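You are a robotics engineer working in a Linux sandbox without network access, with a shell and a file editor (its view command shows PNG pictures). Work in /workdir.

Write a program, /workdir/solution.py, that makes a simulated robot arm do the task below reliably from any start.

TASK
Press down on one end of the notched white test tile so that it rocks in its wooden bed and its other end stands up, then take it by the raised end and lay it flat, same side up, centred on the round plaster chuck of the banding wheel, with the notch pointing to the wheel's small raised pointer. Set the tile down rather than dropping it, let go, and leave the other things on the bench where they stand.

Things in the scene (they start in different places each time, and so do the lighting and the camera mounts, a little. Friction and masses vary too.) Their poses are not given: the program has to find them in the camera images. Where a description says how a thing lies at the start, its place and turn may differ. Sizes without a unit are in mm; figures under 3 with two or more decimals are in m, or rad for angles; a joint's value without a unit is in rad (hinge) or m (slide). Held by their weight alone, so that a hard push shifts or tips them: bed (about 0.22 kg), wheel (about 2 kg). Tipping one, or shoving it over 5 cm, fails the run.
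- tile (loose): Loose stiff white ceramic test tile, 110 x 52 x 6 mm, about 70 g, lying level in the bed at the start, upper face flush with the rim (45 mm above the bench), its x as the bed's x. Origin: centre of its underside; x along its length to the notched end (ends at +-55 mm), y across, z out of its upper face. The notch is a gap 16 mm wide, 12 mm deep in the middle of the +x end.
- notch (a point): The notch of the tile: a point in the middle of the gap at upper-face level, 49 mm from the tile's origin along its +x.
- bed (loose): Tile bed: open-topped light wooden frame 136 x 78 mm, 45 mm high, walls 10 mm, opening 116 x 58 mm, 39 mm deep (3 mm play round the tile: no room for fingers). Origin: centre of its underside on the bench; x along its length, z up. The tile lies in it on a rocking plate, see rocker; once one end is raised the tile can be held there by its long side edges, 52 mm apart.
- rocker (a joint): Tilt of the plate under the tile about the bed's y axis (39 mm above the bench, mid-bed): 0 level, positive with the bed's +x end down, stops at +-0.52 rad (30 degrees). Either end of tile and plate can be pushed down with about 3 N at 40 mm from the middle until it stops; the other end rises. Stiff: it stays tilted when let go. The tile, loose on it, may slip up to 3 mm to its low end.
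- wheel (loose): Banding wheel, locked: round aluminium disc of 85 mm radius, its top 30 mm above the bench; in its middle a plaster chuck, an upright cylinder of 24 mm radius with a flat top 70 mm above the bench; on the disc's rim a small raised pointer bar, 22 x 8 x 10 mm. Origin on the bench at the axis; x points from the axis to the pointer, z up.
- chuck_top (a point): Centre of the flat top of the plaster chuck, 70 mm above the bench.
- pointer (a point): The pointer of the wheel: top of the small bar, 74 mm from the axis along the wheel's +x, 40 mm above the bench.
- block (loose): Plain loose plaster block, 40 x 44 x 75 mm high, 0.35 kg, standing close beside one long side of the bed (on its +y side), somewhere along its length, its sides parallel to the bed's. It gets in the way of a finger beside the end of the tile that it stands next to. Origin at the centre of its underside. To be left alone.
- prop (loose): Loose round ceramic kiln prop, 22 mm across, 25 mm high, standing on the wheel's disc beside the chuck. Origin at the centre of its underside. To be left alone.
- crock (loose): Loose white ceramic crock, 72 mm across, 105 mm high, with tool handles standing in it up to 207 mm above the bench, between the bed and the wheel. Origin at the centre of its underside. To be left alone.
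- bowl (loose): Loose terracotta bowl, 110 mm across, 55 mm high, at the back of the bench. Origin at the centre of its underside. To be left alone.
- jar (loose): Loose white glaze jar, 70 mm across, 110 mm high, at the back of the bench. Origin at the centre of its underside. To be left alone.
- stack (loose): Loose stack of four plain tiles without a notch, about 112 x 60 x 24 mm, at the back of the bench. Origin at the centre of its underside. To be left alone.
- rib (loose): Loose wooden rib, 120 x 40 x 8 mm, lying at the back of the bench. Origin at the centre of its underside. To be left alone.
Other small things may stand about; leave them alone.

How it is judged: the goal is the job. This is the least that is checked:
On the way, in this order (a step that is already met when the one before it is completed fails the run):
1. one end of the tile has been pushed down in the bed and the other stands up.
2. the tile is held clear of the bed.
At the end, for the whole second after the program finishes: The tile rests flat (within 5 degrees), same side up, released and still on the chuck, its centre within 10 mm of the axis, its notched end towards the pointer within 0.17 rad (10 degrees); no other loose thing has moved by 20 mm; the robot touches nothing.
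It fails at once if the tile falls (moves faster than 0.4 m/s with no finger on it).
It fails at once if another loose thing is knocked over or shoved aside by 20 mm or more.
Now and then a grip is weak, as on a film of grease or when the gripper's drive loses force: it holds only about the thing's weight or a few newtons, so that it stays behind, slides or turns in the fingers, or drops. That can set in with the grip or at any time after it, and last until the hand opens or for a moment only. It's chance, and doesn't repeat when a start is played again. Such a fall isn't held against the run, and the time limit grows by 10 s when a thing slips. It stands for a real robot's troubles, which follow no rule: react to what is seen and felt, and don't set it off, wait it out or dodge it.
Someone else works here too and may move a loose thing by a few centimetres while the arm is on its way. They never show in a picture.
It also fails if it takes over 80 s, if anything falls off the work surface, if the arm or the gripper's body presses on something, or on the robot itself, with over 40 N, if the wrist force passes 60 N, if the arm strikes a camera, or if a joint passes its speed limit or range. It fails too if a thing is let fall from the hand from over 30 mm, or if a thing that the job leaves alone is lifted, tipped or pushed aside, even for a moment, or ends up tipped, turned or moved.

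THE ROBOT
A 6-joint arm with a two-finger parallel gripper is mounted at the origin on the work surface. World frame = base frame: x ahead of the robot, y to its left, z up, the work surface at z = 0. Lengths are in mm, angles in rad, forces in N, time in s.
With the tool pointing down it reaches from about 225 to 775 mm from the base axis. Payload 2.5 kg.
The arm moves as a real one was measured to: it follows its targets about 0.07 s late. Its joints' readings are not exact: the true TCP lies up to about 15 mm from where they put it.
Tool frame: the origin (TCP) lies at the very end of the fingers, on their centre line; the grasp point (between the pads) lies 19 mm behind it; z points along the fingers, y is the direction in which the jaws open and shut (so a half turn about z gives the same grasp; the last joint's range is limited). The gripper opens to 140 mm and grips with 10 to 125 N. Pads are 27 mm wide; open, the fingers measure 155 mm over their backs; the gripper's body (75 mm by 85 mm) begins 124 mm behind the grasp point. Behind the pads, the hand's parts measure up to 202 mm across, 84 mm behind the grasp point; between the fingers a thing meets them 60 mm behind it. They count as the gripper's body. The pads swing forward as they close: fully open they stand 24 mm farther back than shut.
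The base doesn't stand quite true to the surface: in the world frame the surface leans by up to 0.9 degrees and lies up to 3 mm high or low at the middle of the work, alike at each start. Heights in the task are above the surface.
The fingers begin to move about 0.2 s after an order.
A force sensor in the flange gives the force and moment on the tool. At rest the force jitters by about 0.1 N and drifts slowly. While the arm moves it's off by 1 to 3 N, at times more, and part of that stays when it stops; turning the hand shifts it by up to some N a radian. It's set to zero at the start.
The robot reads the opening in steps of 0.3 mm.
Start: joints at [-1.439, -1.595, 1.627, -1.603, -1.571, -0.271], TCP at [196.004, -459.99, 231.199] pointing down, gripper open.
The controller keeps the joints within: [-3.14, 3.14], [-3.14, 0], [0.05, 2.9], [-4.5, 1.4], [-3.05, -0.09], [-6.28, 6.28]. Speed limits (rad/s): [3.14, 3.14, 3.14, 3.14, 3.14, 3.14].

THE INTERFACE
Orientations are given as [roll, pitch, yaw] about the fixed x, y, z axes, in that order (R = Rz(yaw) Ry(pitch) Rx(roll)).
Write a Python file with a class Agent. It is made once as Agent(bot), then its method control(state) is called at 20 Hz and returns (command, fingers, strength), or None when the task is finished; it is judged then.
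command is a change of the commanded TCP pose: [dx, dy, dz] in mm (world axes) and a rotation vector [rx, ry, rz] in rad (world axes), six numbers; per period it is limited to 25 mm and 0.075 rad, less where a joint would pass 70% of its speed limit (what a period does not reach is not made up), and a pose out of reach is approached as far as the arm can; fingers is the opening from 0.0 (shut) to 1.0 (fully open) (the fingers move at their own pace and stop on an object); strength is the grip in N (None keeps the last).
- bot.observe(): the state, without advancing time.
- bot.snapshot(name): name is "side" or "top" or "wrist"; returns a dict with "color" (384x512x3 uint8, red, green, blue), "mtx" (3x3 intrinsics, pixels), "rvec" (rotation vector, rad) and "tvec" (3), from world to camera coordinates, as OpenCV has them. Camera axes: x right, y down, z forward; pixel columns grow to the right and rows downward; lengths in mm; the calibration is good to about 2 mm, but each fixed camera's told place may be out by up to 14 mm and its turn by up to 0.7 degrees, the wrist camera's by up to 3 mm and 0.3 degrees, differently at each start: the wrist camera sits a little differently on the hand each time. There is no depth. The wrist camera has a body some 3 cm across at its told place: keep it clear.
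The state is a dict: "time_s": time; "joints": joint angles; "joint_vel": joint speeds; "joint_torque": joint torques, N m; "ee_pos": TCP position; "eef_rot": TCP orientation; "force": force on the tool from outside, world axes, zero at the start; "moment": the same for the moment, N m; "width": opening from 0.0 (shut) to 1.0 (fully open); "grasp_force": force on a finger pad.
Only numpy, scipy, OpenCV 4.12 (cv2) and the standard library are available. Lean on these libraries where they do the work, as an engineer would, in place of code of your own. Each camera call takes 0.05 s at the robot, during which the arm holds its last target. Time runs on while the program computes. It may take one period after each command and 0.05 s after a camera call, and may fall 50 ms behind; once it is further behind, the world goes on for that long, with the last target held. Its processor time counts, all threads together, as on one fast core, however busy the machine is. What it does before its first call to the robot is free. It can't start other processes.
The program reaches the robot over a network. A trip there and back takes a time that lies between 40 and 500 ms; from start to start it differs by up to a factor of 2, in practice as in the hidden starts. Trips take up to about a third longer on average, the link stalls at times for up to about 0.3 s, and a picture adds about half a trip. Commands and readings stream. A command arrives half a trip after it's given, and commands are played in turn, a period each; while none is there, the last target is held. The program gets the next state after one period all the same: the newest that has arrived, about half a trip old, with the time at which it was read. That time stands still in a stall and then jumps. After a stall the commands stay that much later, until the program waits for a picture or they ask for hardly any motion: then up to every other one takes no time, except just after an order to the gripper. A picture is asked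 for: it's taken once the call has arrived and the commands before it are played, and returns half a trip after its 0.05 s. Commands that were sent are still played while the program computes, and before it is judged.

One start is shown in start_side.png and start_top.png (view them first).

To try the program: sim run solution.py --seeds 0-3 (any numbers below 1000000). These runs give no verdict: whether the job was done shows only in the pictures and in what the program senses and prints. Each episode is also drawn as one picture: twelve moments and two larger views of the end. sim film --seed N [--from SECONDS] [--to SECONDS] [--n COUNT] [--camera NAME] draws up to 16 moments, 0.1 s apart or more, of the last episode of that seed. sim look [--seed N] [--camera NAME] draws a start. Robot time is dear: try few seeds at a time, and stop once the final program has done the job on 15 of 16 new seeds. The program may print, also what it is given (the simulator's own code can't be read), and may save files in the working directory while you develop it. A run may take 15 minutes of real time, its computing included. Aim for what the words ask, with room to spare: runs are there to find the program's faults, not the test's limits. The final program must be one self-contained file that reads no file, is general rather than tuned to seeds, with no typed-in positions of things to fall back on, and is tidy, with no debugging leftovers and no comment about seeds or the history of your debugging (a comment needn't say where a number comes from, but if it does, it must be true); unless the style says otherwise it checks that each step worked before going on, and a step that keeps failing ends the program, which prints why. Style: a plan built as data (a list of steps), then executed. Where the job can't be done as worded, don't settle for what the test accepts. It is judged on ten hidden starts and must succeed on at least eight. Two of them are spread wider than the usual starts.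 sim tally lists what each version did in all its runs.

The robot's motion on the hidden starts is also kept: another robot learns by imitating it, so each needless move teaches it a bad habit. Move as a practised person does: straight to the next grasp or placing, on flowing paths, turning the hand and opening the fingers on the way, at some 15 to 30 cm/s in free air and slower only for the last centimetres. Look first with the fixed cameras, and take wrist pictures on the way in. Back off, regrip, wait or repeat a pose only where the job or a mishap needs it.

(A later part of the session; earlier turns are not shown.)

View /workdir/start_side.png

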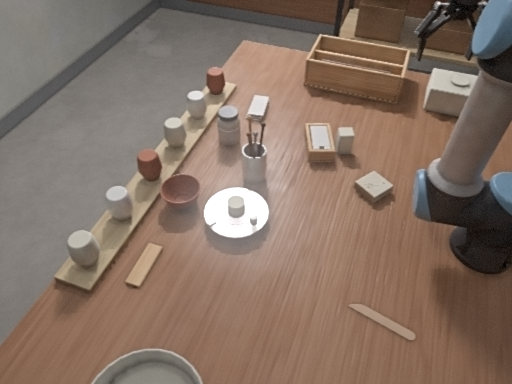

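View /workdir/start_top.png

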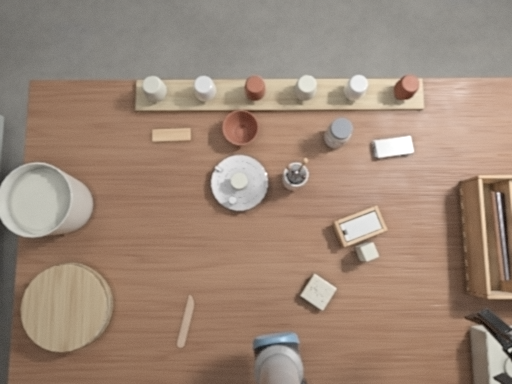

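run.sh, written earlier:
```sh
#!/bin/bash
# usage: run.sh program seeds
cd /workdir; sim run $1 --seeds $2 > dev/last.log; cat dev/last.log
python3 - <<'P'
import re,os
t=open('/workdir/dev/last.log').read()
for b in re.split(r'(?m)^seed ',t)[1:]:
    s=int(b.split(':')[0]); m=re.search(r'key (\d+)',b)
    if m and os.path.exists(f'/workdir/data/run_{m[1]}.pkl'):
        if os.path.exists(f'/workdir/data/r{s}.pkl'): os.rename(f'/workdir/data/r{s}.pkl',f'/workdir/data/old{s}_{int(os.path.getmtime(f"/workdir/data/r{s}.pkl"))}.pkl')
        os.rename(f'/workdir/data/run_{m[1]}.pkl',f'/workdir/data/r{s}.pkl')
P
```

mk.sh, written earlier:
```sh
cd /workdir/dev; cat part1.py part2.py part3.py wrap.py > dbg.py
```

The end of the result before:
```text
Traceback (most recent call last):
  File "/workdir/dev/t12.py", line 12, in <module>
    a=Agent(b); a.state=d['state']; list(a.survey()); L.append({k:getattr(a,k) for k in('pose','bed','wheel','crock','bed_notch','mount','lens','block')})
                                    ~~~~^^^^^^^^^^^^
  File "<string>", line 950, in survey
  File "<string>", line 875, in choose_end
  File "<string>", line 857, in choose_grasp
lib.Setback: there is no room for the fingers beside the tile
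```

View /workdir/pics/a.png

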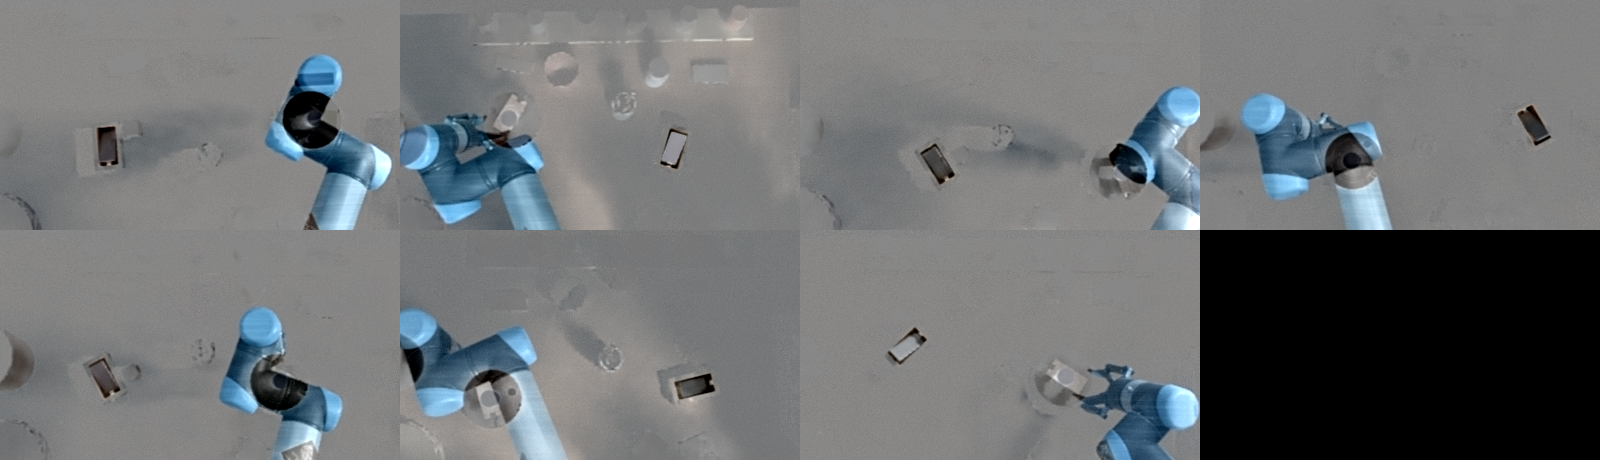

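```bash
cd /workdir/dev; python3 - <<'E'
s=open('part3.py').read()
s=s.replace('''        self.choose_end()
''','''        self.block[1] = max(self.block[1], 68.0)    # its gap to the bed is judged from close by
        self.choose_end()
        self.bench_z = 15.0     # until it is measured, err on the high side
''').replace("x=-20, z=105","x=-20, z=112").replace("if rise > 20 else","if rise > 25 else")
open('part3.py','w').write(s)
E
python3 t12.py 4
```

```text
0 10 [  3.6    3.3    1.25  29.94   9.42  40.6   28.82  57.78 232.06   0.09 310.     0.14   2.     1.32  22.91   0.02]
0 15 [  2.6    2.35   1.3  130.16 195.98 164.7   35.3   35.9   92.21   0.26 259.14   0.12   1.18   1.04 -43.34   0.02]
0 35 [  1.55   2.4    1.35 193.94 252.93 221.58  29.67  32.42  98.95   0.26 185.     0.11   0.53   1.75 -25.02   0.02]
0 58 [  3.5    3.4    1.25  17.04  10.35  32.75  22.42  63.46 199.43   0.17 285.     0.12   2.45   1.46  -2.38   0.03]
0 68 [  2.1    3.     1.45  30.    60.37  46.66  37.42  27.     8.1    0.52 285.     0.12   2.16   1.91  34.03   0.03]
0 90 [  2.25   2.1    1.35  58.21  99.8   69.94  30.36  27.44  95.63   0.26 259.08   0.06   0.07   1.58 -39.26   0.02]
1 10 [  3.6    2.7    1.4   30.31   9.52  40.6   30.09  31.27 111.31   0.09 310.     0.14   0.58   1.38  22.91   0.02]
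1 15 [  2.6    2.25   1.3  124.98 187.87 156.75  20.41  34.6   92.94   0.26 257.87   0.13   1.34   1.01 -43.34   0.02]
1 68 [  2.1    2.35   1.15  30.    70.11  42.02  29.79  35.61  92.84   0.26 259.26   0.18   1.15   1.88 -34.03   0.02]
1 90 [  2.25   1.95   1.35  57.68  99.2   68.75  36.57  47.2   98.17   0.26 212.87   0.07   0.54   1.83 -39.26   0.02]
2 33 [  3.65   2.95   1.35  30.    29.64  10.27  11.59  51.65  82.36   0.26 260.     0.05   2.63   1.9    6.02   0.01]
2 35 [  1.5    3.05   1.7  183.18 234.47 214.46  23.26  27.     9.49   0.52 261.     0.04   2.84   1.77  25.02   0.01]
2 54 [  2.8    2.65   1.15  82.83  45.21  56.62  29.54  25.19  84.27   0.26 259.21   0.11   2.21   1.43 -12.38   0.01]
2 59 [  2.1    2.5    1.25  55.27  94.8   59.83  29.96  32.11  92.72   0.26 260.     0.1    1.18   1.44 -44.64   0.01]
2 68 [  2.1    2.55   1.4   50.88  87.11  55.84  40.85  35.31  84.27   0.26 285.     0.1    0.64   1.48 -34.03   0.01]
2 90 [  2.3    2.     1.5   70.   123.13  91.86  26.07  25.01  94.49   0.26 258.95   0.06   0.83   1.56 -39.26   0.01]
3 42 [  1.85   2.     1.6  122.01 180.56 149.43  26.15  28.71 116.28   0.26 257.87   0.06   1.14   1.84 -26.96   0.01]
3 68 [  2.1    2.3    1.4   30.    55.55  37.8   30.53   6.     5.68   0.52 285.     0.06   1.58   1.87  34.03   0.01]
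3 93 [  3.25   3.25   1.35  32.04  34.    33.05  33.05  31.85 103.9    0.26 310.     0.09   2.65   1.9  -35.55   0.02]
[  1.45    1.75    1.1    16.834   9.421  10.267  11.585   6.002   5.684   0.    169.074   0.012   0.019   0.746 -44.645   0.013]
[  3.175   2.775   1.35   77.222 136.575 124.953  29.404  52.126 134.624   0.26  259.526   0.049   1.544   1.522  25.024   0.015]
[  3.9     3.85    1.7   295.108 338.423 308.883 140.242 282.939 349.01    0.52  310.      0.181   3.354   2.134  45.524   0.038]
```

```bash
cd /workdir/dev; sh mk.sh; ./run.sh dev/dbg.py 6,10,103,156 | cut -c1-210
```

```text
seed 6: ran (16.77 s, 0.15 s of it while the program computed)
  peaks (forces smoothed over 0.04 s; joint_speed as a share of its limit): {'wrist_N': 13.53, 'joint_speed': 0.33}
  printed:
    0.00 pads [ 0.889 -2.17   4.443] 1.0
    4.50 bed [606.935 313.535  47.186  -0.798  -0.003  -0.   ] 1.0 [ 9.373  5.14   8.186 -0.007 -0.003 -0.   ]
    4.50 block [42.992 78.469 36.   ] [-0.995  0.159  0.   ] 0.612 1
    6.01 touch 54.295 53.186 39.808
    7.22 tilted [ 1.829 -1.418 -1.349  0.009 -0.01  -0.005] 1.0
    10.75 held [42.073  0.246  1.63   0.001 -0.002  0.   ] 0.978 [ 0.248  0.246 -0.336  0.001 -0.002  0.   ]
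    10.75 wheel [ 521.701 -153.663   13.087    5.21    -0.       0.   ] 0.287 0.056 296 301
    12.66 held [41.977  0.191  0.984  0.003  0.019  0.002] 1.0 [-0.096 -0.055 -0.646  0.001  0.02   0.002]
    12.66 wheel2 [ 519.98  -155.865   10.271    5.21    -0.       0.   ] 0.968 [-1.721 -2.201 -2.817  0.     0.    -0.   ]
    13.65 laid 0.037 -1.213 7.059
    15.16 final [ 0.768  0.251 -0.072 -0.001  0.    -0.003] 1.0
    The tile lies on the chuck.
    key 30269 survey 0.0, go_to_bed 0.0, press 4.5, go_to_raised_end 6.0, take 7.2, carry 8.2, line_up 10.8, set_down 12.7, let_go 13.7
seed 10: ran (16.73 s, 0.22 s of it while the program computed)
  peaks (forces smoothed over 0.04 s; joint_speed as a share of its limit): {'wrist_N': 9.45, 'joint_speed': 0.35}
  printed:
    0.00 pads [-0.919  0.815  0.226] 1.0
    4.47 bed [570.405 190.698  50.778  -2.205   0.002   0.   ] 1.0 [ 5.44  -1.798 11.778  0.005  0.002  0.   ]
    4.47 block [23.477 75.91  36.   ] [ 0.563 -1.564  0.   ] 0.64 1
    6.06 touch 55.841 56.778 41.354
    7.37 tilted [-0.919 -0.211 -1.21   0.005 -0.015 -0.003] 1.0
    11.54 held [ 37.99    0.262 -12.529  -0.002   0.429   0.002] 0.978 [-1.426  0.262 -4.33  -0.002  0.008  0.002]
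    11.54 wheel [ 494.495 -231.216    9.554    2.147   -0.      -0.   ] 0.342 0.037 119 119
    12.96 held [ 37.842   0.232 -13.651  -0.002   0.407   0.002] 0.956 [-0.147 -0.03  -1.122  0.    -0.022  0.   ]
    12.96 wheel2 [ 494.241 -231.99     8.803    2.147   -0.      -0.   ] 1.0 [-0.254 -0.773 -0.751  0.    -0.    -0.   ]
    13.91 laid 0.222 -0.93 3.948
    15.17 final [-0.865  0.177  1.218  0.005  0.    -0.003] 1.0
    The tile lies on the chuck.
    key 30087 survey 0.0, go_to_bed 0.0, press 4.5, go_to_raised_end 6.1, take 7.4, carry 8.3, line_up 11.5, set_down 13.0, let_go 13.9
seed 103: ran (14.76 s, 0.16 s of it while the program computed)
  peaks (forces smoothed over 0.04 s; joint_speed as a share of its limit): {'wrist_N': 11.44, 'joint_speed': 0.56}
  printed:
    0.00 pads [-0.407 -2.562  1.618] 1.0
    3.12 bed [ 680.173 -220.345   51.932   -0.883   -0.004   -0.001] 1.0 [  1.206 -25.448  12.932  -0.008  -0.004  -0.001]
    3.12 block [-40.539 -70.335  36.   ] [ 0.634  1.185 -0.   ] 0.468 -1
    4.67 touch 58.546 57.932 44.059
    5.99 tilted [ 0.931 -0.562 -1.053 -0.014 -0.026  0.008] 0.88
    9.54 held [40.495  0.709 -4.394  0.012  0.227 -0.001] 0.935 [ 0.068  0.709  0.357  0.012 -0.02  -0.001]
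    9.54 wheel [466.178 122.276   9.667   1.017   0.     -0.   ] 0.312 0.035 56 56
    11.02 held [40.846  0.696 -5.527  0.013  0.258 -0.001] 0.912 [ 0.351 -0.013 -1.133  0.001  0.031 -0.   ]
    11.02 wheel2 [465.992 124.667   8.691   1.017  -0.     -0.   ] 0.921 [-0.186  2.391 -0.975 -0.    -0.    -0.   ]
    11.90 laid 0.096 -1.103 4.337
    13.18 final [-0.261  0.488 -1.327  0.01  -0.     0.005] 0.938
    The tile lies on the chuck.
    key 71756 survey 0.0, go_to_bed 0.0, press 3.1, go_to_raised_end 4.7, take 6.0, carry 7.0, line_up 9.5, set_down 11.0, let_go 11.9
seed 156: ran (14.42 s, 0.14 s of it while the program computed)
  peaks (forces smoothed over 0.04 s; joint_speed as a share of its limit): {'wrist_N': 10.77, 'joint_speed': 0.57}
  printed:
    0.00 pads [-0.592 -1.969  0.441] 1.0
    2.55 bed [ 439.292 -139.832   49.697   -2.69    -0.002   -0.   ] 1.0 [-3.504 13.556 10.697 -0.011 -0.002 -0.   ]
    2.55 block [34.482 70.625 36.   ] [0.126 0.195 0.   ] 0.614 1
    4.00 touch 55.697 55.697 41.211
    5.13 tilted [ 0.815 -1.062 -1.732  0.011  0.012 -0.006] 1.0
    9.18 held [41.422  0.199  2.625  0.002 -0.018  0.   ] 0.933 [-0.119  0.199  0.018  0.002 -0.018  0.   ]
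    9.18 wheel [528.985 138.208   9.015   1.479  -0.      0.   ] 0.313 0.019 82 83
    10.81 held [41.506  0.21   2.464  0.004 -0.011  0.   ] 0.889 [ 0.083  0.011 -0.161  0.002  0.008 -0.   ]
    10.81 wheel2 [528.998 139.276   8.388   1.479   0.     -0.   ] 0.979 [ 0.013  1.068 -0.627  0.     0.    -0.   ]
    11.66 laid 0.742 -0.534 3.929
    12.90 final [ 0.383 -0.496 -0.788 -0.003  0.004  0.   ] 0.857
    The tile lies on the chuck.
    key 70171 survey 0.0, go_to_bed 0.0, press 2.5, go_to_raised_end 4.0, take 5.1, carry 6.1, line_up 9.2, set_down 10.8, let_go 11.7
seed 6 drawn, picture: /workdir/pics/film_29_6.png
seed 10 drawn, picture: /workdir/pics/film_29_10.png
seed 103 drawn, picture: /workdir/pics/film_29_103.png
seed 156 drawn, picture: /workdir/pics/film_29_156.png
4 run
```

```bash
cd /workdir/dev; cat > show2.py <<'E'
import sys
from util import *
ims=[]
for s in sys.argv[1:]:
    log,sh=run(int(s))
    w=[x for x in sh if x[1]=='wrist'][-1][2]['color'][70:290,156:376,::-1]
    a=sh[0][2]['color'].astype('f4'); b=sh[-1][2]['color'].astype('f4')
    im=np.hstack([w,np.clip(128+(b-a),0,255).astype('u1')[80:300,90:440,::-1]]); cv2.putText(im,s,(2,14),0,.5,(0,0,0)); ims.append(im)
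while len(ims)%3: ims.append(ims[0]*0)
cv2.imwrite('../pics/a.png',np.vstack([np.hstack(ims[i:i+3]) for i in range(0,len(ims),3)]))
E
python3 show2.py 6 10 103 156
```

View /workdir/pics/a.png

View /workdir/pics/film_29_156.png

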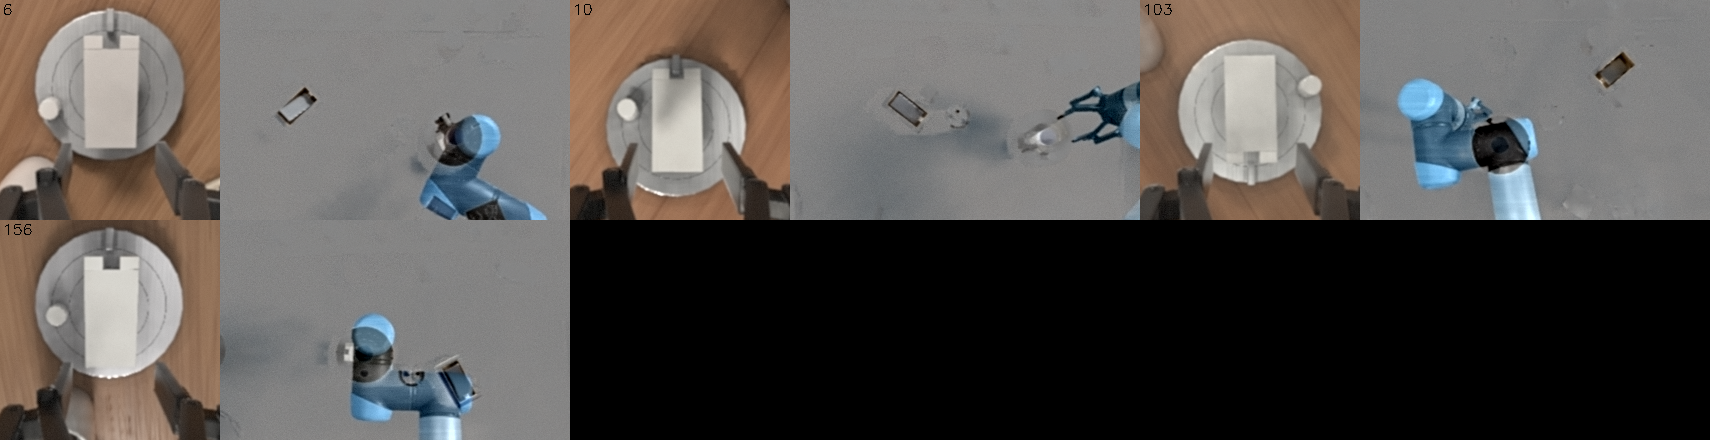

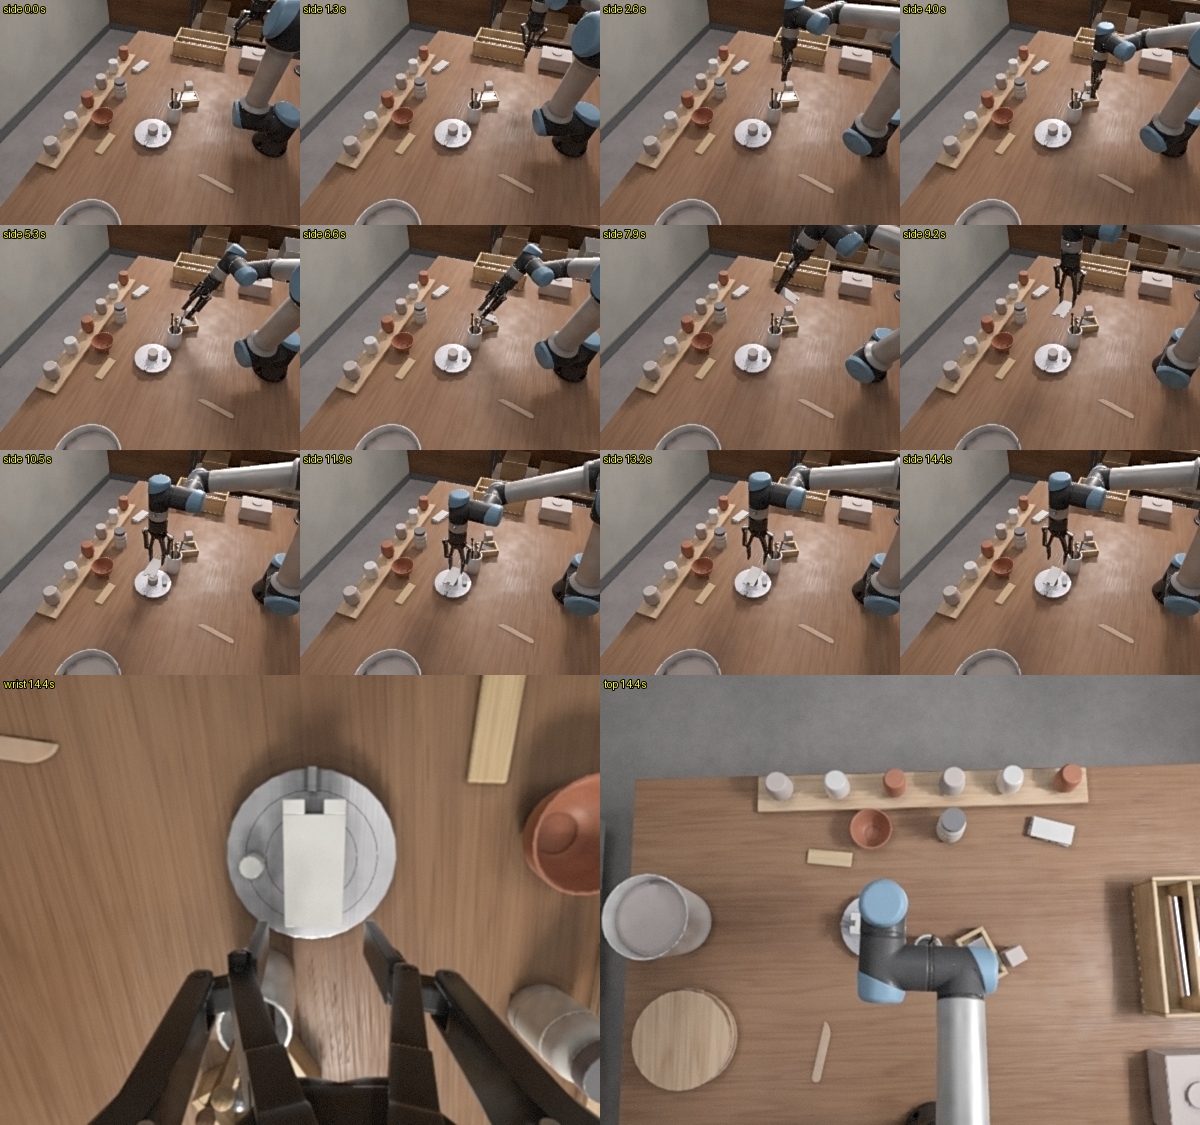

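```bash
cd /workdir/dev; cat > tamper.py <<'E'
def _t(s,r):
    if s.tag=='carry' and not hasattr(s,'t0'): s.t0=0
    if hasattr(s,'t0'):
        s.t0+=1
        if MODE[0]<=s.t0<MODE[0]+MODE[1]:
            if s.t0==MODE[0]: print('TAMPER',s.state['time_s'])
            return r[0],MODE[2]/140,r[2]
    return r
Agent.tamper=_t
E
mkt(){ (cat dbg.py; echo "MODE=$2"; cat tamper.py) > $1; }
mkt ta.py "(1,4,60)"; mkt tb.py "(22,3,60)"; mkt tc.py "(20,2,53)"
./run.sh dev/ta.py 20 | cut -c1-200;  ./run.sh dev/tb.py 21 | cut -c1-200; ./run.sh dev/tc.py 22 | cut -c1-200
```

```text
seed 20: ran (16.57 s, 0.15 s of it while the program computed)
  peaks (forces smoothed over 0.04 s; joint_speed as a share of its limit): {'wrist_N': 11.28, 'joint_speed': 0.56}
  printed:
    0.00 pads [ 0.731 -1.221  2.887] 1.0
    2.43 bed [ 465.452 -379.366   57.073   -3.002    0.001   -0.001] 1.0 [ 4.074 14.174 18.073 -0.004  0.001 -0.001]
    2.43 block [ 38.315 -65.515  36.   ] [ 0.238  4.665 -0.   ] 0.678 -1
    3.98 touch 60.364 63.073 45.877
    5.06 tilted [ 0.905 -0.598 -0.668  0.011  0.004 -0.006] 1.0
    TAMPER 6.0
    6.31 WEAK force 0.0
    Setback at 'carry it to the wheel': the grip has gone weak.
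    Setback at 'check the hold': the tile has slipped out of the fingers.
    7.08 tilted [ 0.619 -0.448 -0.483  0.006  0.017 -0.004] 0.964
    11.50 held [40.31  -0.318 -5.169 -0.003  0.218 -0.   ] 0.978 [ 0.342 -0.318 -1.5   -0.003 -0.05  -0.   ]
    11.50 wheel [455.857 243.396   9.452   3.063  -0.      0.   ] 0.31 0.045 168 177
    12.97 held [40.118 -0.429 -5.766 -0.009  0.227 -0.   ] 0.935 [-0.192 -0.111 -0.597 -0.006  0.008 -0.   ]
    12.97 wheel2 [456.608 245.417   9.193   3.063  -0.      0.   ] 0.959 [ 0.752  2.021 -0.259 -0.    -0.     0.   ]
    13.88 laid -0.481 -1.771 4.542
    15.08 final [ 0.17   0.075 -0.166  0.001 -0.004 -0.004] 1.0
    The tile lies on the chuck.
    key 24791 survey 0.0, go_to_bed 0.0, press 2.4, go_to_raised_end 4.0, take 5.1, carry 6.0, check_hold 6.5, go_to_raised_end 6.7, take 7.1, carry 8.2, line_up 11.5, set_down 13.0, let_go 13.9
seed 20 drawn, picture: /workdir/pics/film_30_20.png
1 run
seed 21: ran (21.26 s, 0.26 s of it while the program computed)
  peaks (forces smoothed over 0.04 s; joint_speed as a share of its limit): {'wrist_N': 10.65, 'joint_speed': 0.45}
  printed:
    0.00 pads [ 1.686 -1.484  2.446] 1.0
    4.03 bed [577.895 214.202  50.133   0.568   0.     -0.   ] 1.0 [ -8.078 -14.367  11.133   0.007   0.     -0.   ]
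    4.03 block [ 24.503 -77.404  36.   ] [-0.833  2.794 -0.   ] 0.632 -1
    5.49 touch 56.133 56.133 41.646
    6.57 tilted [ 0.234  0.654 -1.575 -0.031 -0.018  0.018] 0.933
    TAMPER 8.5667
    8.96 WEAK force 7.8192393394056126
    Setback at 'carry it to the wheel': the grip has gone weak.
    Setback at 'check the hold': the tile has slipped out of the fingers.
    10.15 search [552.8    71.856  13.744  -2.258   0.031   0.002]
    13.04 tile [552.901  75.145  12.682  -2.253  -0.047  -0.004] 0.902 13.744
    16.52 held [39.647 -0.09  -3.888 -0.004  0.003 -0.   ] 0.956 [-0.353 -0.09  -4.617 -0.004  0.003 -0.   ]
    16.52 wheel [ 483.792 -163.303   10.274    3.735    0.      -0.   ] 0.541 0.062 215 214
    17.74 held [39.577 -0.234 -3.739 -0.003  0.003 -0.001] 0.889 [-0.07  -0.145  0.149  0.002  0.001 -0.001]
    17.74 wheel2 [ 483.549 -162.771   10.586    3.735    0.      -0.   ] 0.872 [-0.242  0.532  0.312  0.    -0.    -0.   ]
    18.59 laid -0.165 -1.337 4.197
    19.77 final [ 0.072  0.479  0.539  0.001 -0.012  0.002] 1.0
    The tile lies on the chuck.
    key 58045 survey 0.0, go_to_bed 0.0, press 4.0, go_to_raised_end 5.5, take 6.6, carry 7.5, check_hold 9.2, find_tile 9.4, go_to_tile 10.2, take 13.0, carry 14.2, line_up 16.5, set_down 17.7, let_g
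seed 21 drawn, picture: /workdir/pics/film_31_21.png
1 run
seed 22: ran (23.03 s, 0.52 s of it while the program computed)
  peaks (forces smoothed over 0.04 s; joint_speed as a share of its limit): {'wrist_N': 11.07, 'joint_speed': 0.45}
  printed:
    0.00 pads [ 0.209 -1.897  1.463] 1.0
    3.19 bed [ 637.009 -164.198   50.747   -2.178    0.001   -0.   ] 1.0 [ 8.4    4.229 11.747  0.007  0.001 -0.   ]
    3.19 block [ 15.41  -69.202  36.   ] [0.32  2.395 0.   ] 0.663 -1
    4.64 touch 57.37 56.747 42.883
    6.03 tilted [ 2.135 -0.001 -1.041  0.008  0.009 -0.005] 0.96
    TAMPER 8.1333
    8.63 WEAK force 0.5442553292959929
    Setback at 'carry it to the wheel': the grip has gone weak.
    Setback at 'check the hold': the tile has slipped out of the fingers.
    10.06 search [587.526 -36.991  19.436   1.374   0.083  -0.007]
    13.84 tile [586.637 -37.236  12.126   1.373  -0.014  -0.009] 0.982 19.436
    17.74 held [39.862  0.169 -2.838 -0.006 -0.003  0.001] 0.921 [-0.138  0.169 -3.568 -0.006 -0.003  0.001]
    17.74 wheel [443.912 248.089   6.479   2.121  -0.     -0.   ] 0.312 0.03 118 119
    19.12 held [40.159  0.117 -3.533 -0.001  0.03   0.   ] 0.933 [ 0.296 -0.052 -0.695  0.005  0.033 -0.001]
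    19.12 wheel2 [443.985 249.317   6.921   2.121   0.     -0.   ] 0.936 [ 0.073  1.228  0.442 -0.     0.    -0.   ]
    20.07 laid -0.114 -1.193 4.759
    21.45 final [ 0.291 -0.323 -0.071  0.002 -0.     0.001] 0.804
    The tile lies on the chuck.
    key 70171 survey 0.0, go_to_bed 0.0, press 3.2, go_to_raised_end 4.6, take 6.0, carry 7.2, check_hold 8.8, find_tile 9.2, go_to_tile 10.1, take 13.8, carry 15.1, line_up 17.7, set_down 19.1, let_g
seed 22 drawn, picture: /workdir/pics/film_32_22.png
1 run
```

```bash
cd /workdir; sim film --seed 21 --from 8.6 --to 10.1 --n 16;  sim film --seed 22 --from 8.2 --to 9.7 --n 16; cd dev; python3 show.py 21 22; python3 - <<'E'
from util import *
log,sh=run(20)
for tag,st,p,o in log:
    if tag=='press' and p[2]<68 or tag=='go_to_raised_end' and st['ee_pos'][2]<52: print(tag,round(st['time_s'],2),st['ee_pos'],round(p[2],1),st['force'],round(st['grasp_force'],1))
E
```

```text
picture: /workdir/pics/part_0_21.png
picture: /workdir/pics/part_1_22.png
press 3.23 [ 426.664 -384.698   75.74 ] 66.6 [ 3.946 -3.586 -0.036] 0.0
press 3.28 [ 426.689 -384.679   72.292] 65.1 [ 4.421 -3.269  0.109] 0.0
press 3.33 [ 426.719 -384.688   69.724] 63.6 [ 4.358 -3.199  0.434] 0.0
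press 3.38 [ 426.797 -384.753   68.166] 62.1 [ 4.196 -3.064  0.617] 0.0
press 3.43 [ 426.801 -384.756   66.299] 60.6 [ 4.603 -3.758  0.747] 0.0
press 3.48 [ 426.835 -384.79    64.828] 59.1 [ 4.624 -2.987  0.727] 0.0
press 3.52 [ 426.838 -384.79    63.609] 57.6 [ 4.227 -3.803  0.075] 0.0
press 3.58 [ 426.839 -384.791   61.849] 56.1 [ 4.221 -3.882  0.502] 0.0
press 3.63 [ 426.846 -384.795   60.364] 54.6 [ 4.815 -3.528  0.645] 0.0
press 3.67 [ 426.84  -384.793   59.11 ] 53.1 [ 3.971 -2.85   2.873] 1.6
press 3.73 [ 426.87  -385.013   57.622] 51.6 [ 3.646 -3.393  6.399] 2.8
press 3.77 [ 426.879 -385.096   56.492] 50.1 [ 2.926 -3.536  7.188] 3.0
press 3.83 [ 426.832 -385.145   54.805] 48.6 [ 1.157 -3.74   6.981] 3.1
press 3.88 [ 426.797 -385.188   53.313] 47.1 [ 1.771 -3.808  6.13 ] 3.0
press 3.93 [ 426.813 -385.176   51.805] 45.9 [ 2.562 -4.114  6.422] 3.0
go_to_raised_end 3.98 [ 426.856 -385.199   50.323] 46.8 [ 3.381 -3.479  5.91 ] 2.8
go_to_raised_end 4.03 [ 426.947 -385.19    48.849] 49.6 [ 3.263 -3.149  5.571] 2.7
go_to_raised_end 4.08 [ 426.91  -385.157   47.418] 54.2 [ 3.373 -3.302  4.992] 2.7
go_to_raised_end 4.13 [ 426.766 -385.039   46.69 ] 60.7 [ 3.402 -4.079  3.508] 2.2
go_to_raised_end 4.17 [ 426.665 -384.843   47.315] 69.1 [ 4.235 -3.75  -0.972] 0.0
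go_to_raised_end 4.23 [ 426.628 -384.582   50.345] 77.3 [ 5.186 -3.81  -1.502] 0.0
```

View /workdir/pics/part_0_21.png

View /workdir/pics/part_1_22.png

View /workdir/pics/a.png

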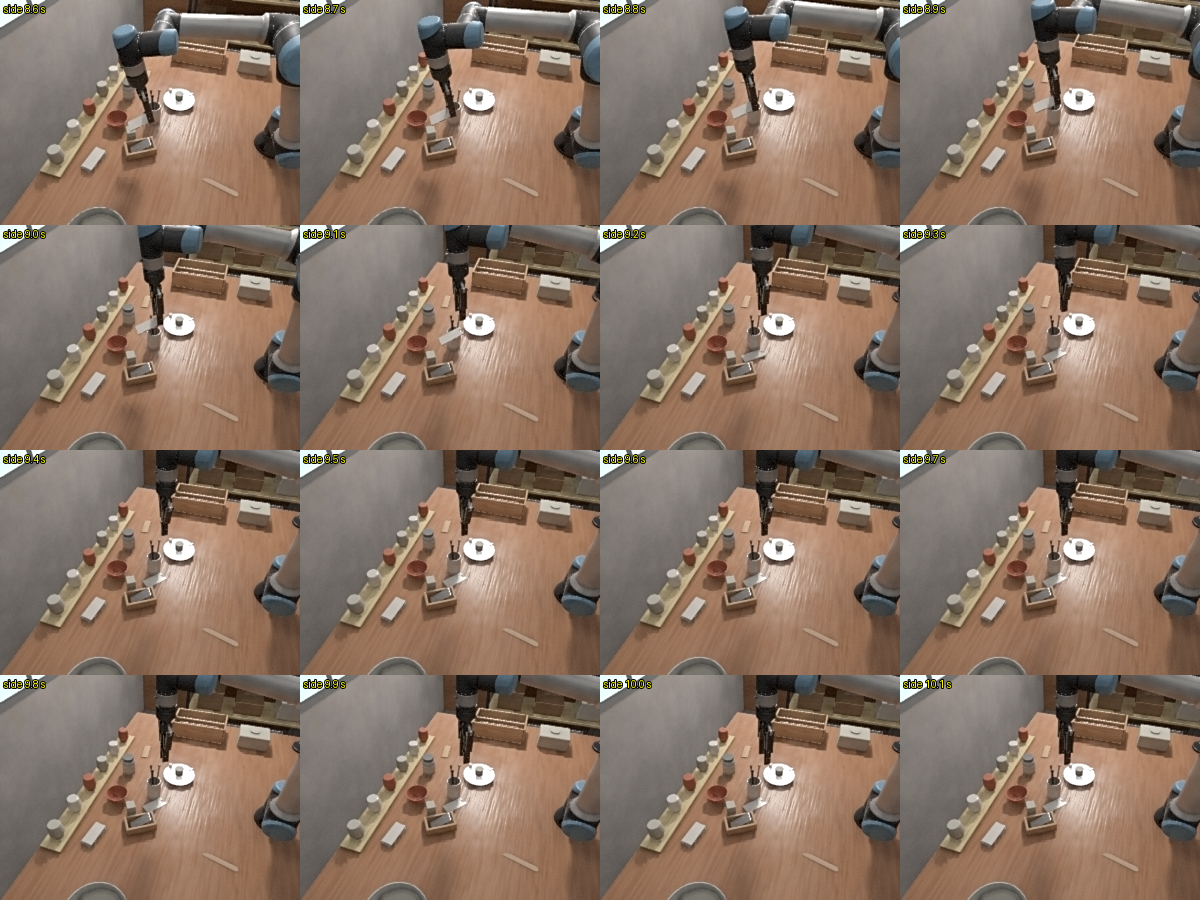

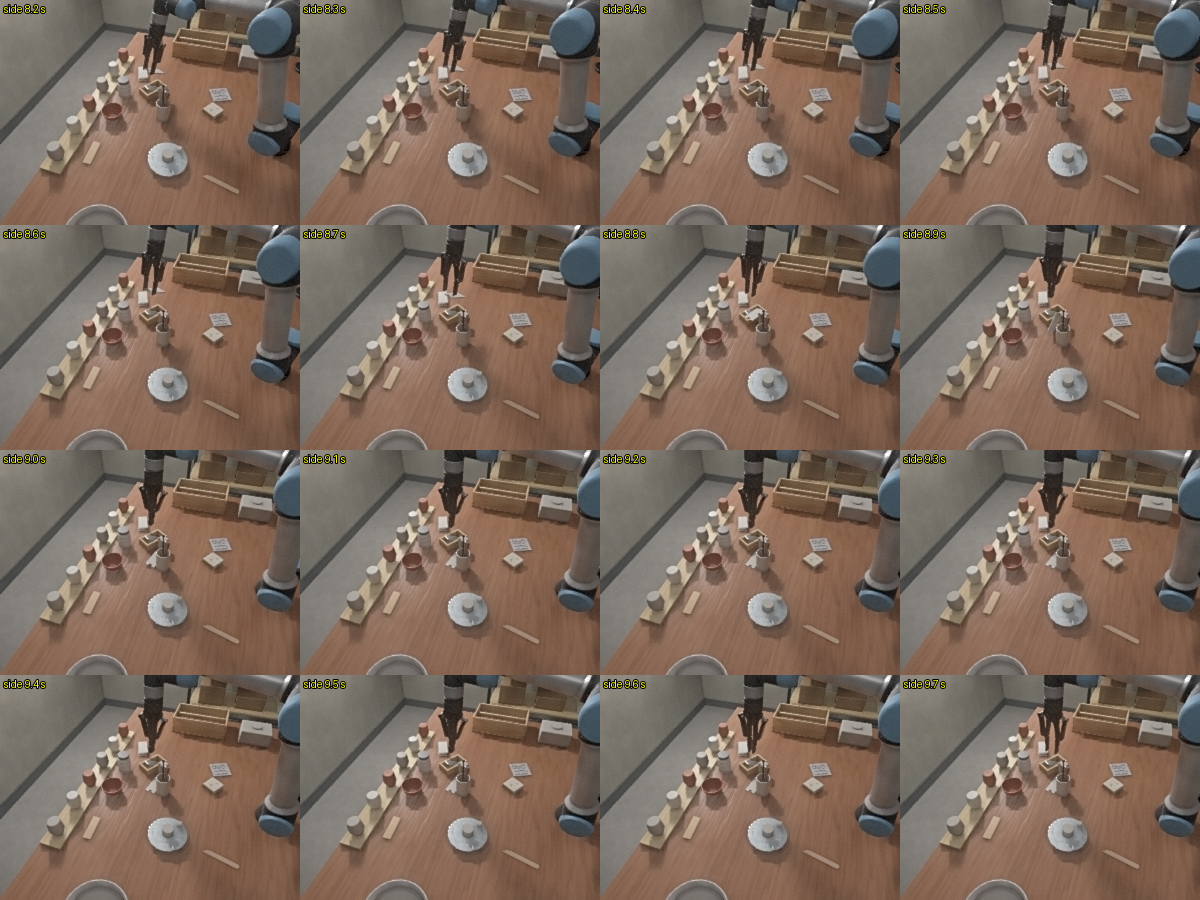

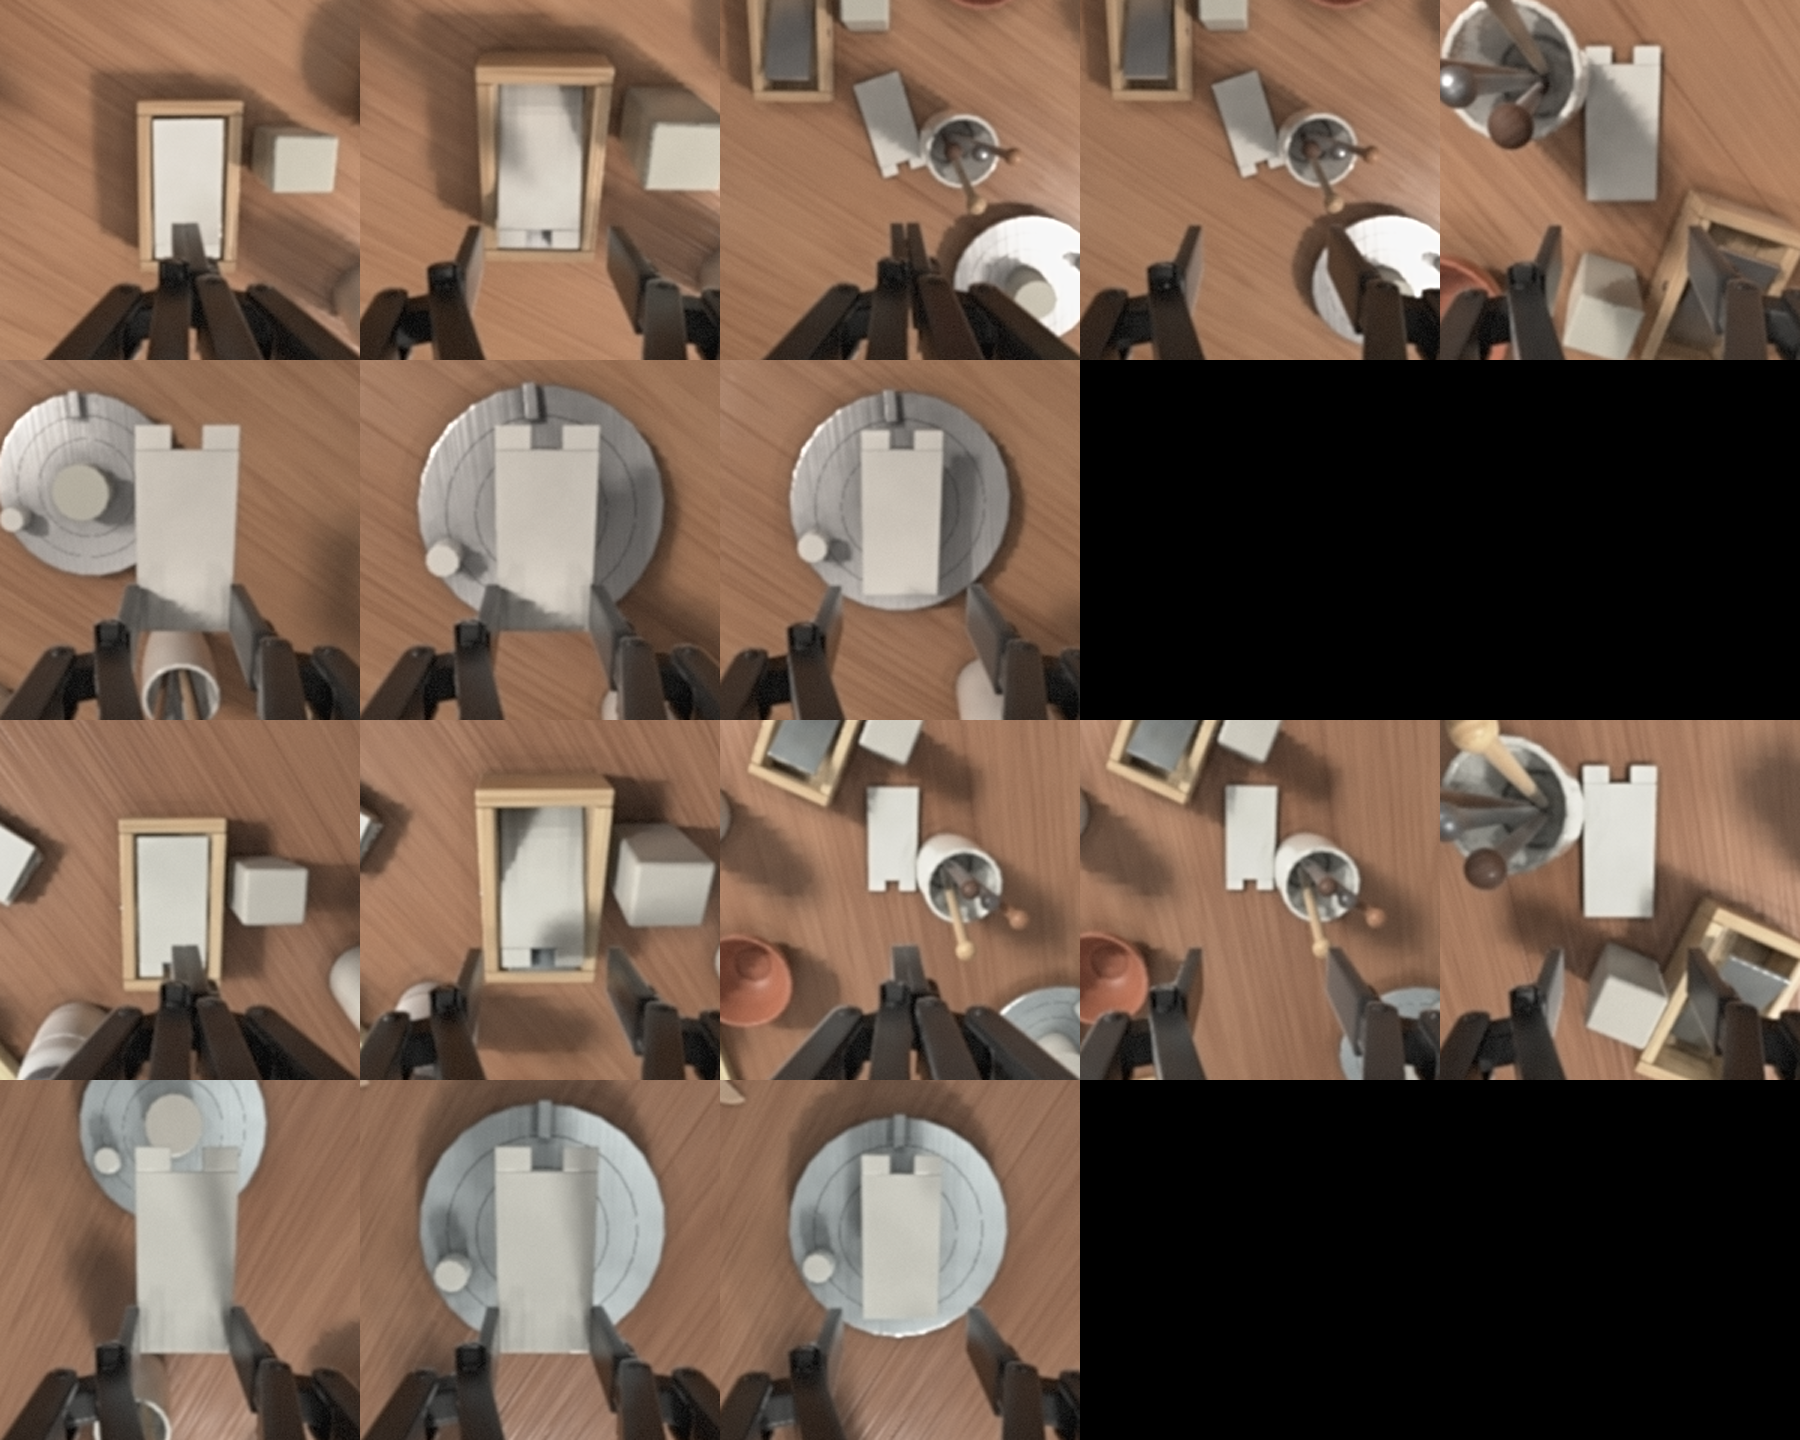

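```bash
cd /workdir/dev; python3 - <<'E'
s=open('part3.py').read()
def rep(a,b):
    global s
    assert a in s,a
    s=s.replace(a,b)
rep("TILE_WIDTH, READY_OPENING = 2 * TILE_HALF_WIDTH, 68.0","TILE_WIDTH = 2 * TILE_HALF_WIDTH\nREADY_OPENING = 62.0                # keeps the fingers' backs within the bed's outline, off the block")
rep('''                "carry on": [Step("check the hold", self.check_hold), carry, *place],
                "place": place,
''','''                "carry on": [check_hold, carry, *place],
                "place": [check_hold, *place],
''')
rep('''        fetch = [Step(''','''        check_hold = Step("check the hold", self.check_hold)
        fetch = [Step(''')
a=s.index("    def feel_tile(self):"); b=s.index("    # ------------------------------------------------------------ moving")
s=s[:a]+'''    def lost_tile(self, reason):
        """The setback for an empty hand: a tile lost straight above its bed is looked for there first."""
        above_bed = all(np.linalg.norm((a - b)[:2]) < 20
                        for a, b in ((self.last_held_at, self.grasp.hand), (self.grasp.tile, self.bed)))
        return Setback(reason, "retake" if above_bed else "fetch")

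    def feel_tile(self):
        if self.width < TILE_WIDTH - 10:
            raise self.lost_tile("the tile has slipped out of the fingers")
        self.last_held_at = self.read_pose()

    def feel_grip(self, remedy):
        """Notice a lost tile, and a grip that has just gone weak and may have let it turn."""
        self.feel_tile()
        if self.state["grasp_force"] < 0.3 * GRIP_FORCE and not self.grip_is_weak:
            self.grip_is_weak = True
            raise Setback("the grip has gone weak", remedy)

'''+s[b:]
rep('''    def open_fingers(self):''','''    def creep(self, expected_z, felt):
        """Go down, never far ahead of the readings, until something is felt; returns whether it was."""
        while not felt():
            z = self.state["ee_pos"][2]
            if z < expected_z - TOUCH_RANGE or self.pose[2] < expected_z - TOUCH_RANGE - 1.2:
                return (yield from self.wait_for(felt, 0.6))
            lead = min(z, expected_z + SLOW_HEIGHT) - self.pose[2]
            yield self.command(raised(self.pose, -np.clip(1.5 - lead, 0, 0.5)))
        return True

    def open_fingers(self):''')
rep("HOVER_HEIGHT = 25.0\n","HOVER_HEIGHT, SLOW_HEIGHT = 25.0, 2.5\nTOUCH_RANGE = 4.5                   # how far off a height measured in a wrist picture may be\n")
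rep("face[2] - 3, face[2] + 3)","face[2] - TOUCH_RANGE, face[2] + TOUCH_RANGE)")
rep("touch_z = np.clip(np.clip(face[2], z + 0.3, max(free_z, z + 0.3)), face[2]","between_readings = np.clip(face[2], z + 0.3, max(free_z, z + 0.3))\n                touch_z = np.clip(between_readings, face[2]")
rep("(face[2] + 3 if touch_z","(face[2] + TOUCH_RANGE if touch_z")
rep("        self.bed[2] = touch_z - TILE_THICKNESS\n","        self.bed[2] = touch_z - TILE_THICKNESS\n        self.bench_z = touch_z - RIM_Z\n")
rep("if support < 0.7 or not -SLIDE","if support < 0.6 or not -SLIDE")
rep('''        if np.linalg.norm(block - self.block) < 10:     # neither has moved: the overview is off by this much
            self.crock = self.crock + (bed - self.bed)[:2]
            self.wheel[:2] += (bed - self.bed)[:2]
''','''        offset = (bed - self.bed)[:2]
        if np.linalg.norm(block - self.block) < 10 and np.linalg.norm(offset) < 35:
            # Nothing has been moved: the whole overview is off by this much.
            self.crock = self.crock + offset
            self.wheel[:2] += offset
''')
rep('''            yield from self.follow([self.pose, shifted(hand, z=20), hand], gentle_end=True)
''','''            yield from self.follow([self.pose, shifted(hand, z=20), hand], gentle_end=True)
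            if tile[2] == self.bench_z:
                yield from self.feel_bench()
''')
rep("= relative(tile, hand), hand, False","= relative(tile, hand), self.pose, False")
rep('''            raise Setback("the grip is not firm", "regrip" if on_tile else "fetch")''','''            raise Setback("the grip is not firm", "regrip") if on_tile else self.lost_tile("the fingers missed")''')
rep('''        yield from self.follow(self.carry_route, watch=self.feel_grip, gentle_start=True)
''','''        route, self.carry_route = self.carry_route or self.plan_carry(), None
        yield from self.follow(route, watch=lambda: self.feel_grip("carry on"), gentle_start=True)
''')
rep("hand_points(TILE_WIDTH, self.held), watch=self.feel_grip)",'hand_points(TILE_WIDTH, self.held), watch=lambda: self.feel_grip("place"))')
a=s.index("    def set_down(self):"); b=s.index("    def let_go(self):")
s=s[:a]+'''    def set_down(self):
        """Lower the tile until the chuck is felt to bear it."""
        place = self.place_pose(self.held, self.notch)
        unloaded = [self.state["force"][2]]

        def borne():
            self.feel_tile()
            height, force = self.state["ee_pos"][2] - place[2], self.state["force"][2]
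            if height > SLOW_HEIGHT:
                unloaded.append(force)
            return height < TOUCH_RANGE and force > np.median(unloaded[-12:]) + 3.0

        yield from self.follow([self.pose, raised(place, 10), raised(place, SLOW_HEIGHT)], borne, gentle_end=True)
        if not (yield from self.creep(place[2], borne)):
            # A slipping grip passes on no force: the tile is down all the same if the wheel is still there.
            view, in_hand = self.look()
            in_hand.hide(apply(frame(self.held), TILE_CORNERS))
            wheel, support = fit_disc(view, self.wheel, 5, (4, 2))
            if support < 0.6 or np.linalg.norm((wheel - self.wheel)[:3]) > 5:
                raise Setback("the chuck is not under the tile", "carry on")
        self.note("laid", self.state["ee_pos"][2] - place[2], self.pose[2] - place[2])

'''+s[b:]
rep('''        """See how the tile sits in the fingers, and plan the way on from here."""
        self.look_past_tile()
        self.carry_route = self.plan_carry()
        yield from ()
''','''        """See how the tile sits in the fingers before moving on with it."""
        self.feel_tile()
        self.look_past_tile()
        yield from ()

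    def feel_bench(self):
        """Touch the bench with the open fingers and rise by a little more than they will swing down."""
        swing = pad_setback(READY_OPENING) - pad_setback(TILE_WIDTH)
        if (yield from self.creep(self.pose[2] - swing - 1.5, lambda: self.state["grasp_force"] > 0.8)):
            yield self.command(raised(self.pose, self.state["ee_pos"][2] + swing + 0.8 - self.pose[2]))
''')
rep('''            raise Setback("the tile is nowhere to be seen")''','''            raise Setback("the tile is nowhere to be seen", "retake")''')
rep('''        self.tile = self.settled(self.tile, 10)
''','''        self.tile = self.settled(self.tile, 12)
''')
rep('''        yield from self.open_fingers()
        x, y, _, yaw''','''        print("The tile's two faces look alike: if it has fallen and turned over, that cannot be seen.")
        yield from self.open_fingers()
        x, y, _, yaw''')
rep('''        if tile[2] < self.bench_z + tolerance and np.all(abs(tile[4:]) < 0.15):
            self.bench_z = tile[2]
            return np.r_[tile[:4], 0, 0]
        return tile
''','''        if tile[2] < self.bench_z + tolerance and np.all(abs(tile[4:]) < 0.15):
            self.bench_z = tile[2]
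            return np.r_[tile[:4], 0, 0]
        return tile
''')
rep("if tile[2] == self.bench_z:","if tile[2] < self.bench_z + 0.5:")
open('part3.py','w').write(s)
E
sh mk.sh
cat > tamper2.py <<'E'
def _t(s,r):
    if s.tag=='carry' and not hasattr(s,'t0'): s.t0=0
    if hasattr(s,'t0') and s.t0>=0:
        s.t0+=1
        if s.opening>0: s.t0=-1
        elif s.t0>=20: return r[0],MODE/140,r[2]
    return r
Agent.tamper=_t
E
(cat dbg.py; echo "MODE=52.0"; cat tamper2.py) > td.py
(cat dbg.py; cat <<'E'
_s=Agent.survey
def survey(s):
    yield from _s(s)
    s.bed=shifted(s.bed,x=35,y=-25,yaw=.3); s.wheel=s.wheel+[30,-35,0,.5,0,0]; s.pointer_evidence=np.roll(s.pointer_evidence,29)
Agent.survey=survey
E
) > te.py
./run.sh dev/td.py 23 | cut -c1-250; ./run.sh dev/te.py 24 | cut -c1-250
```

```text
seed 23: ran (29.13 s, 0.49 s of it while the program computed)
  peaks (forces smoothed over 0.04 s; joint_speed as a share of its limit): {'wrist_N': 13.15, 'joint_speed': 0.51}
  printed:
    /workdir/dev/td.py:1150: UserWarning: Gimbal lock detected. Setting third angle to zero since it is not possible to uniquely determine all angles.
      hanging = swung(self.held, np.pi / 2 - self.held[4])
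    0.00 pads [-0.235 -1.506  4.331] 1.0
    4.40 bed [626.703 295.464  49.932   0.705  -0.002  -0.001] 1.0 [ 2.002  9.086 10.932  0.012 -0.002 -0.001]
    4.40 block [  3.16  -70.166  36.   ] [-1.371  1.293 -0.   ] 0.636 -1
    5.95 touch 55.448 55.932 40.962
    7.06 tilted [ 0.32   0.491 -1.122 -0.005 -0.015  0.003] 1.0
    9.60 WEAK force 14.865243807435036
    Setback at 'carry it to the wheel': the grip has gone weak.
    10.22 held [  1.96    0.935 -12.359   0.001   1.307  -0.   ] 0.141 [-38.336   0.935  -7.966   0.001   1.055  -0.   ]
    Setback at 'check the hold': the tile has swung down in the fingers.
    The tile's two faces look alike: if it has fallen and turned over, that cannot be seen.
    15.79 search [561.363  16.943   9.854   1.216   0.019   0.023]
    18.93 tile [561.184  22.249  12.076   4.357  -0.025  -0.005] 1.0 9.854
    23.48 held [39.91   0.187 -0.147 -0.001 -0.02   0.001] 0.9 [-0.09   0.187 -0.877 -0.001 -0.02   0.001]
    23.48 wheel [ 515.87  -298.434   13.795    4.507   -0.      -0.   ] 0.207 0.084 340 253
    25.38 held [39.866  0.054 -1.511 -0.006  0.004  0.002] 0.889 [-0.043 -0.133 -1.364 -0.005  0.025  0.001]
    25.38 wheel2 [ 513.715 -300.885   11.826    4.507   -0.      -0.   ] 0.926 [-2.155 -2.451 -1.969  0.    -0.     0.   ]
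    26.33 laid -0.377 -1.717
    27.60 final [-0.183 -0.557 -1.864  0.005 -0.007  0.003] 0.804
    The tile lies on the chuck.
    key 38188 survey 0.0, go_to_bed 0.0, press 4.4, go_to_raised_end 6.0, take 7.1, carry 8.2, check_hold 9.8, lay_on_bench 10.2, find_tile 15.4, go_to_tile 15.8, take 18.9, carry 20.8, line_up 23.5, set_down 25.4, let_go 26.3
seed 23 drawn, picture: /workdir/pics/film_33_23.png
1 run
seed 24: ran (14.28 s, 0.13 s of it while the program computed)
  peaks (forces smoothed over 0.04 s; joint_speed as a share of its limit): {'wrist_N': 10.01, 'joint_speed': 0.56}
  printed:
    0.00 pads [3.018 1.231 0.643] 1.0
    2.65 bed [ 462.271 -130.199   51.63    -3.094    0.       0.   ] 1.0 [ 49.442 -42.926  12.63   -0.307   0.      0.   ]
    2.65 block [ 41.985 -75.881  36.   ] [0.98  1.261 0.   ] 0.603 -1
    4.14 touch 56.899 57.63 42.413
    5.29 tilted [ 2.305  0.672 -0.948 -0.001  0.016  0.001] 0.92
    9.07 held [41.379 -0.258  2.731  0.002 -0.037  0.001] 0.956 [-0.149 -0.258  0.074  0.002 -0.037  0.001]
    9.07 wheel [549.466 159.115   8.665   3.691  -0.      0.   ] 0.246 0.1 234 207
    10.72 held [42.415 -0.226  2.822 -0.006 -0.007  0.003] 0.708 [ 1.036  0.032  0.091 -0.008  0.03   0.001]
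    10.72 wheel2 [549.705 161.276   9.956   3.691   0.      0.   ] 0.989 [ 0.24   2.161  1.291 -0.     0.     0.   ]
    11.57 laid 0.139 -1.001
    12.77 final [-0.944 -0.412 -0.816  0.001 -0.017 -0.001] 0.982
    The tile lies on the chuck.
    key 71397 survey 0.0, go_to_bed 0.0, press 2.6, go_to_raised_end 4.1, take 5.3, carry 6.2, line_up 9.1, set_down 10.7, let_go 11.6
seed 24 drawn, picture: /workdir/pics/film_34_24.png
1 run
```

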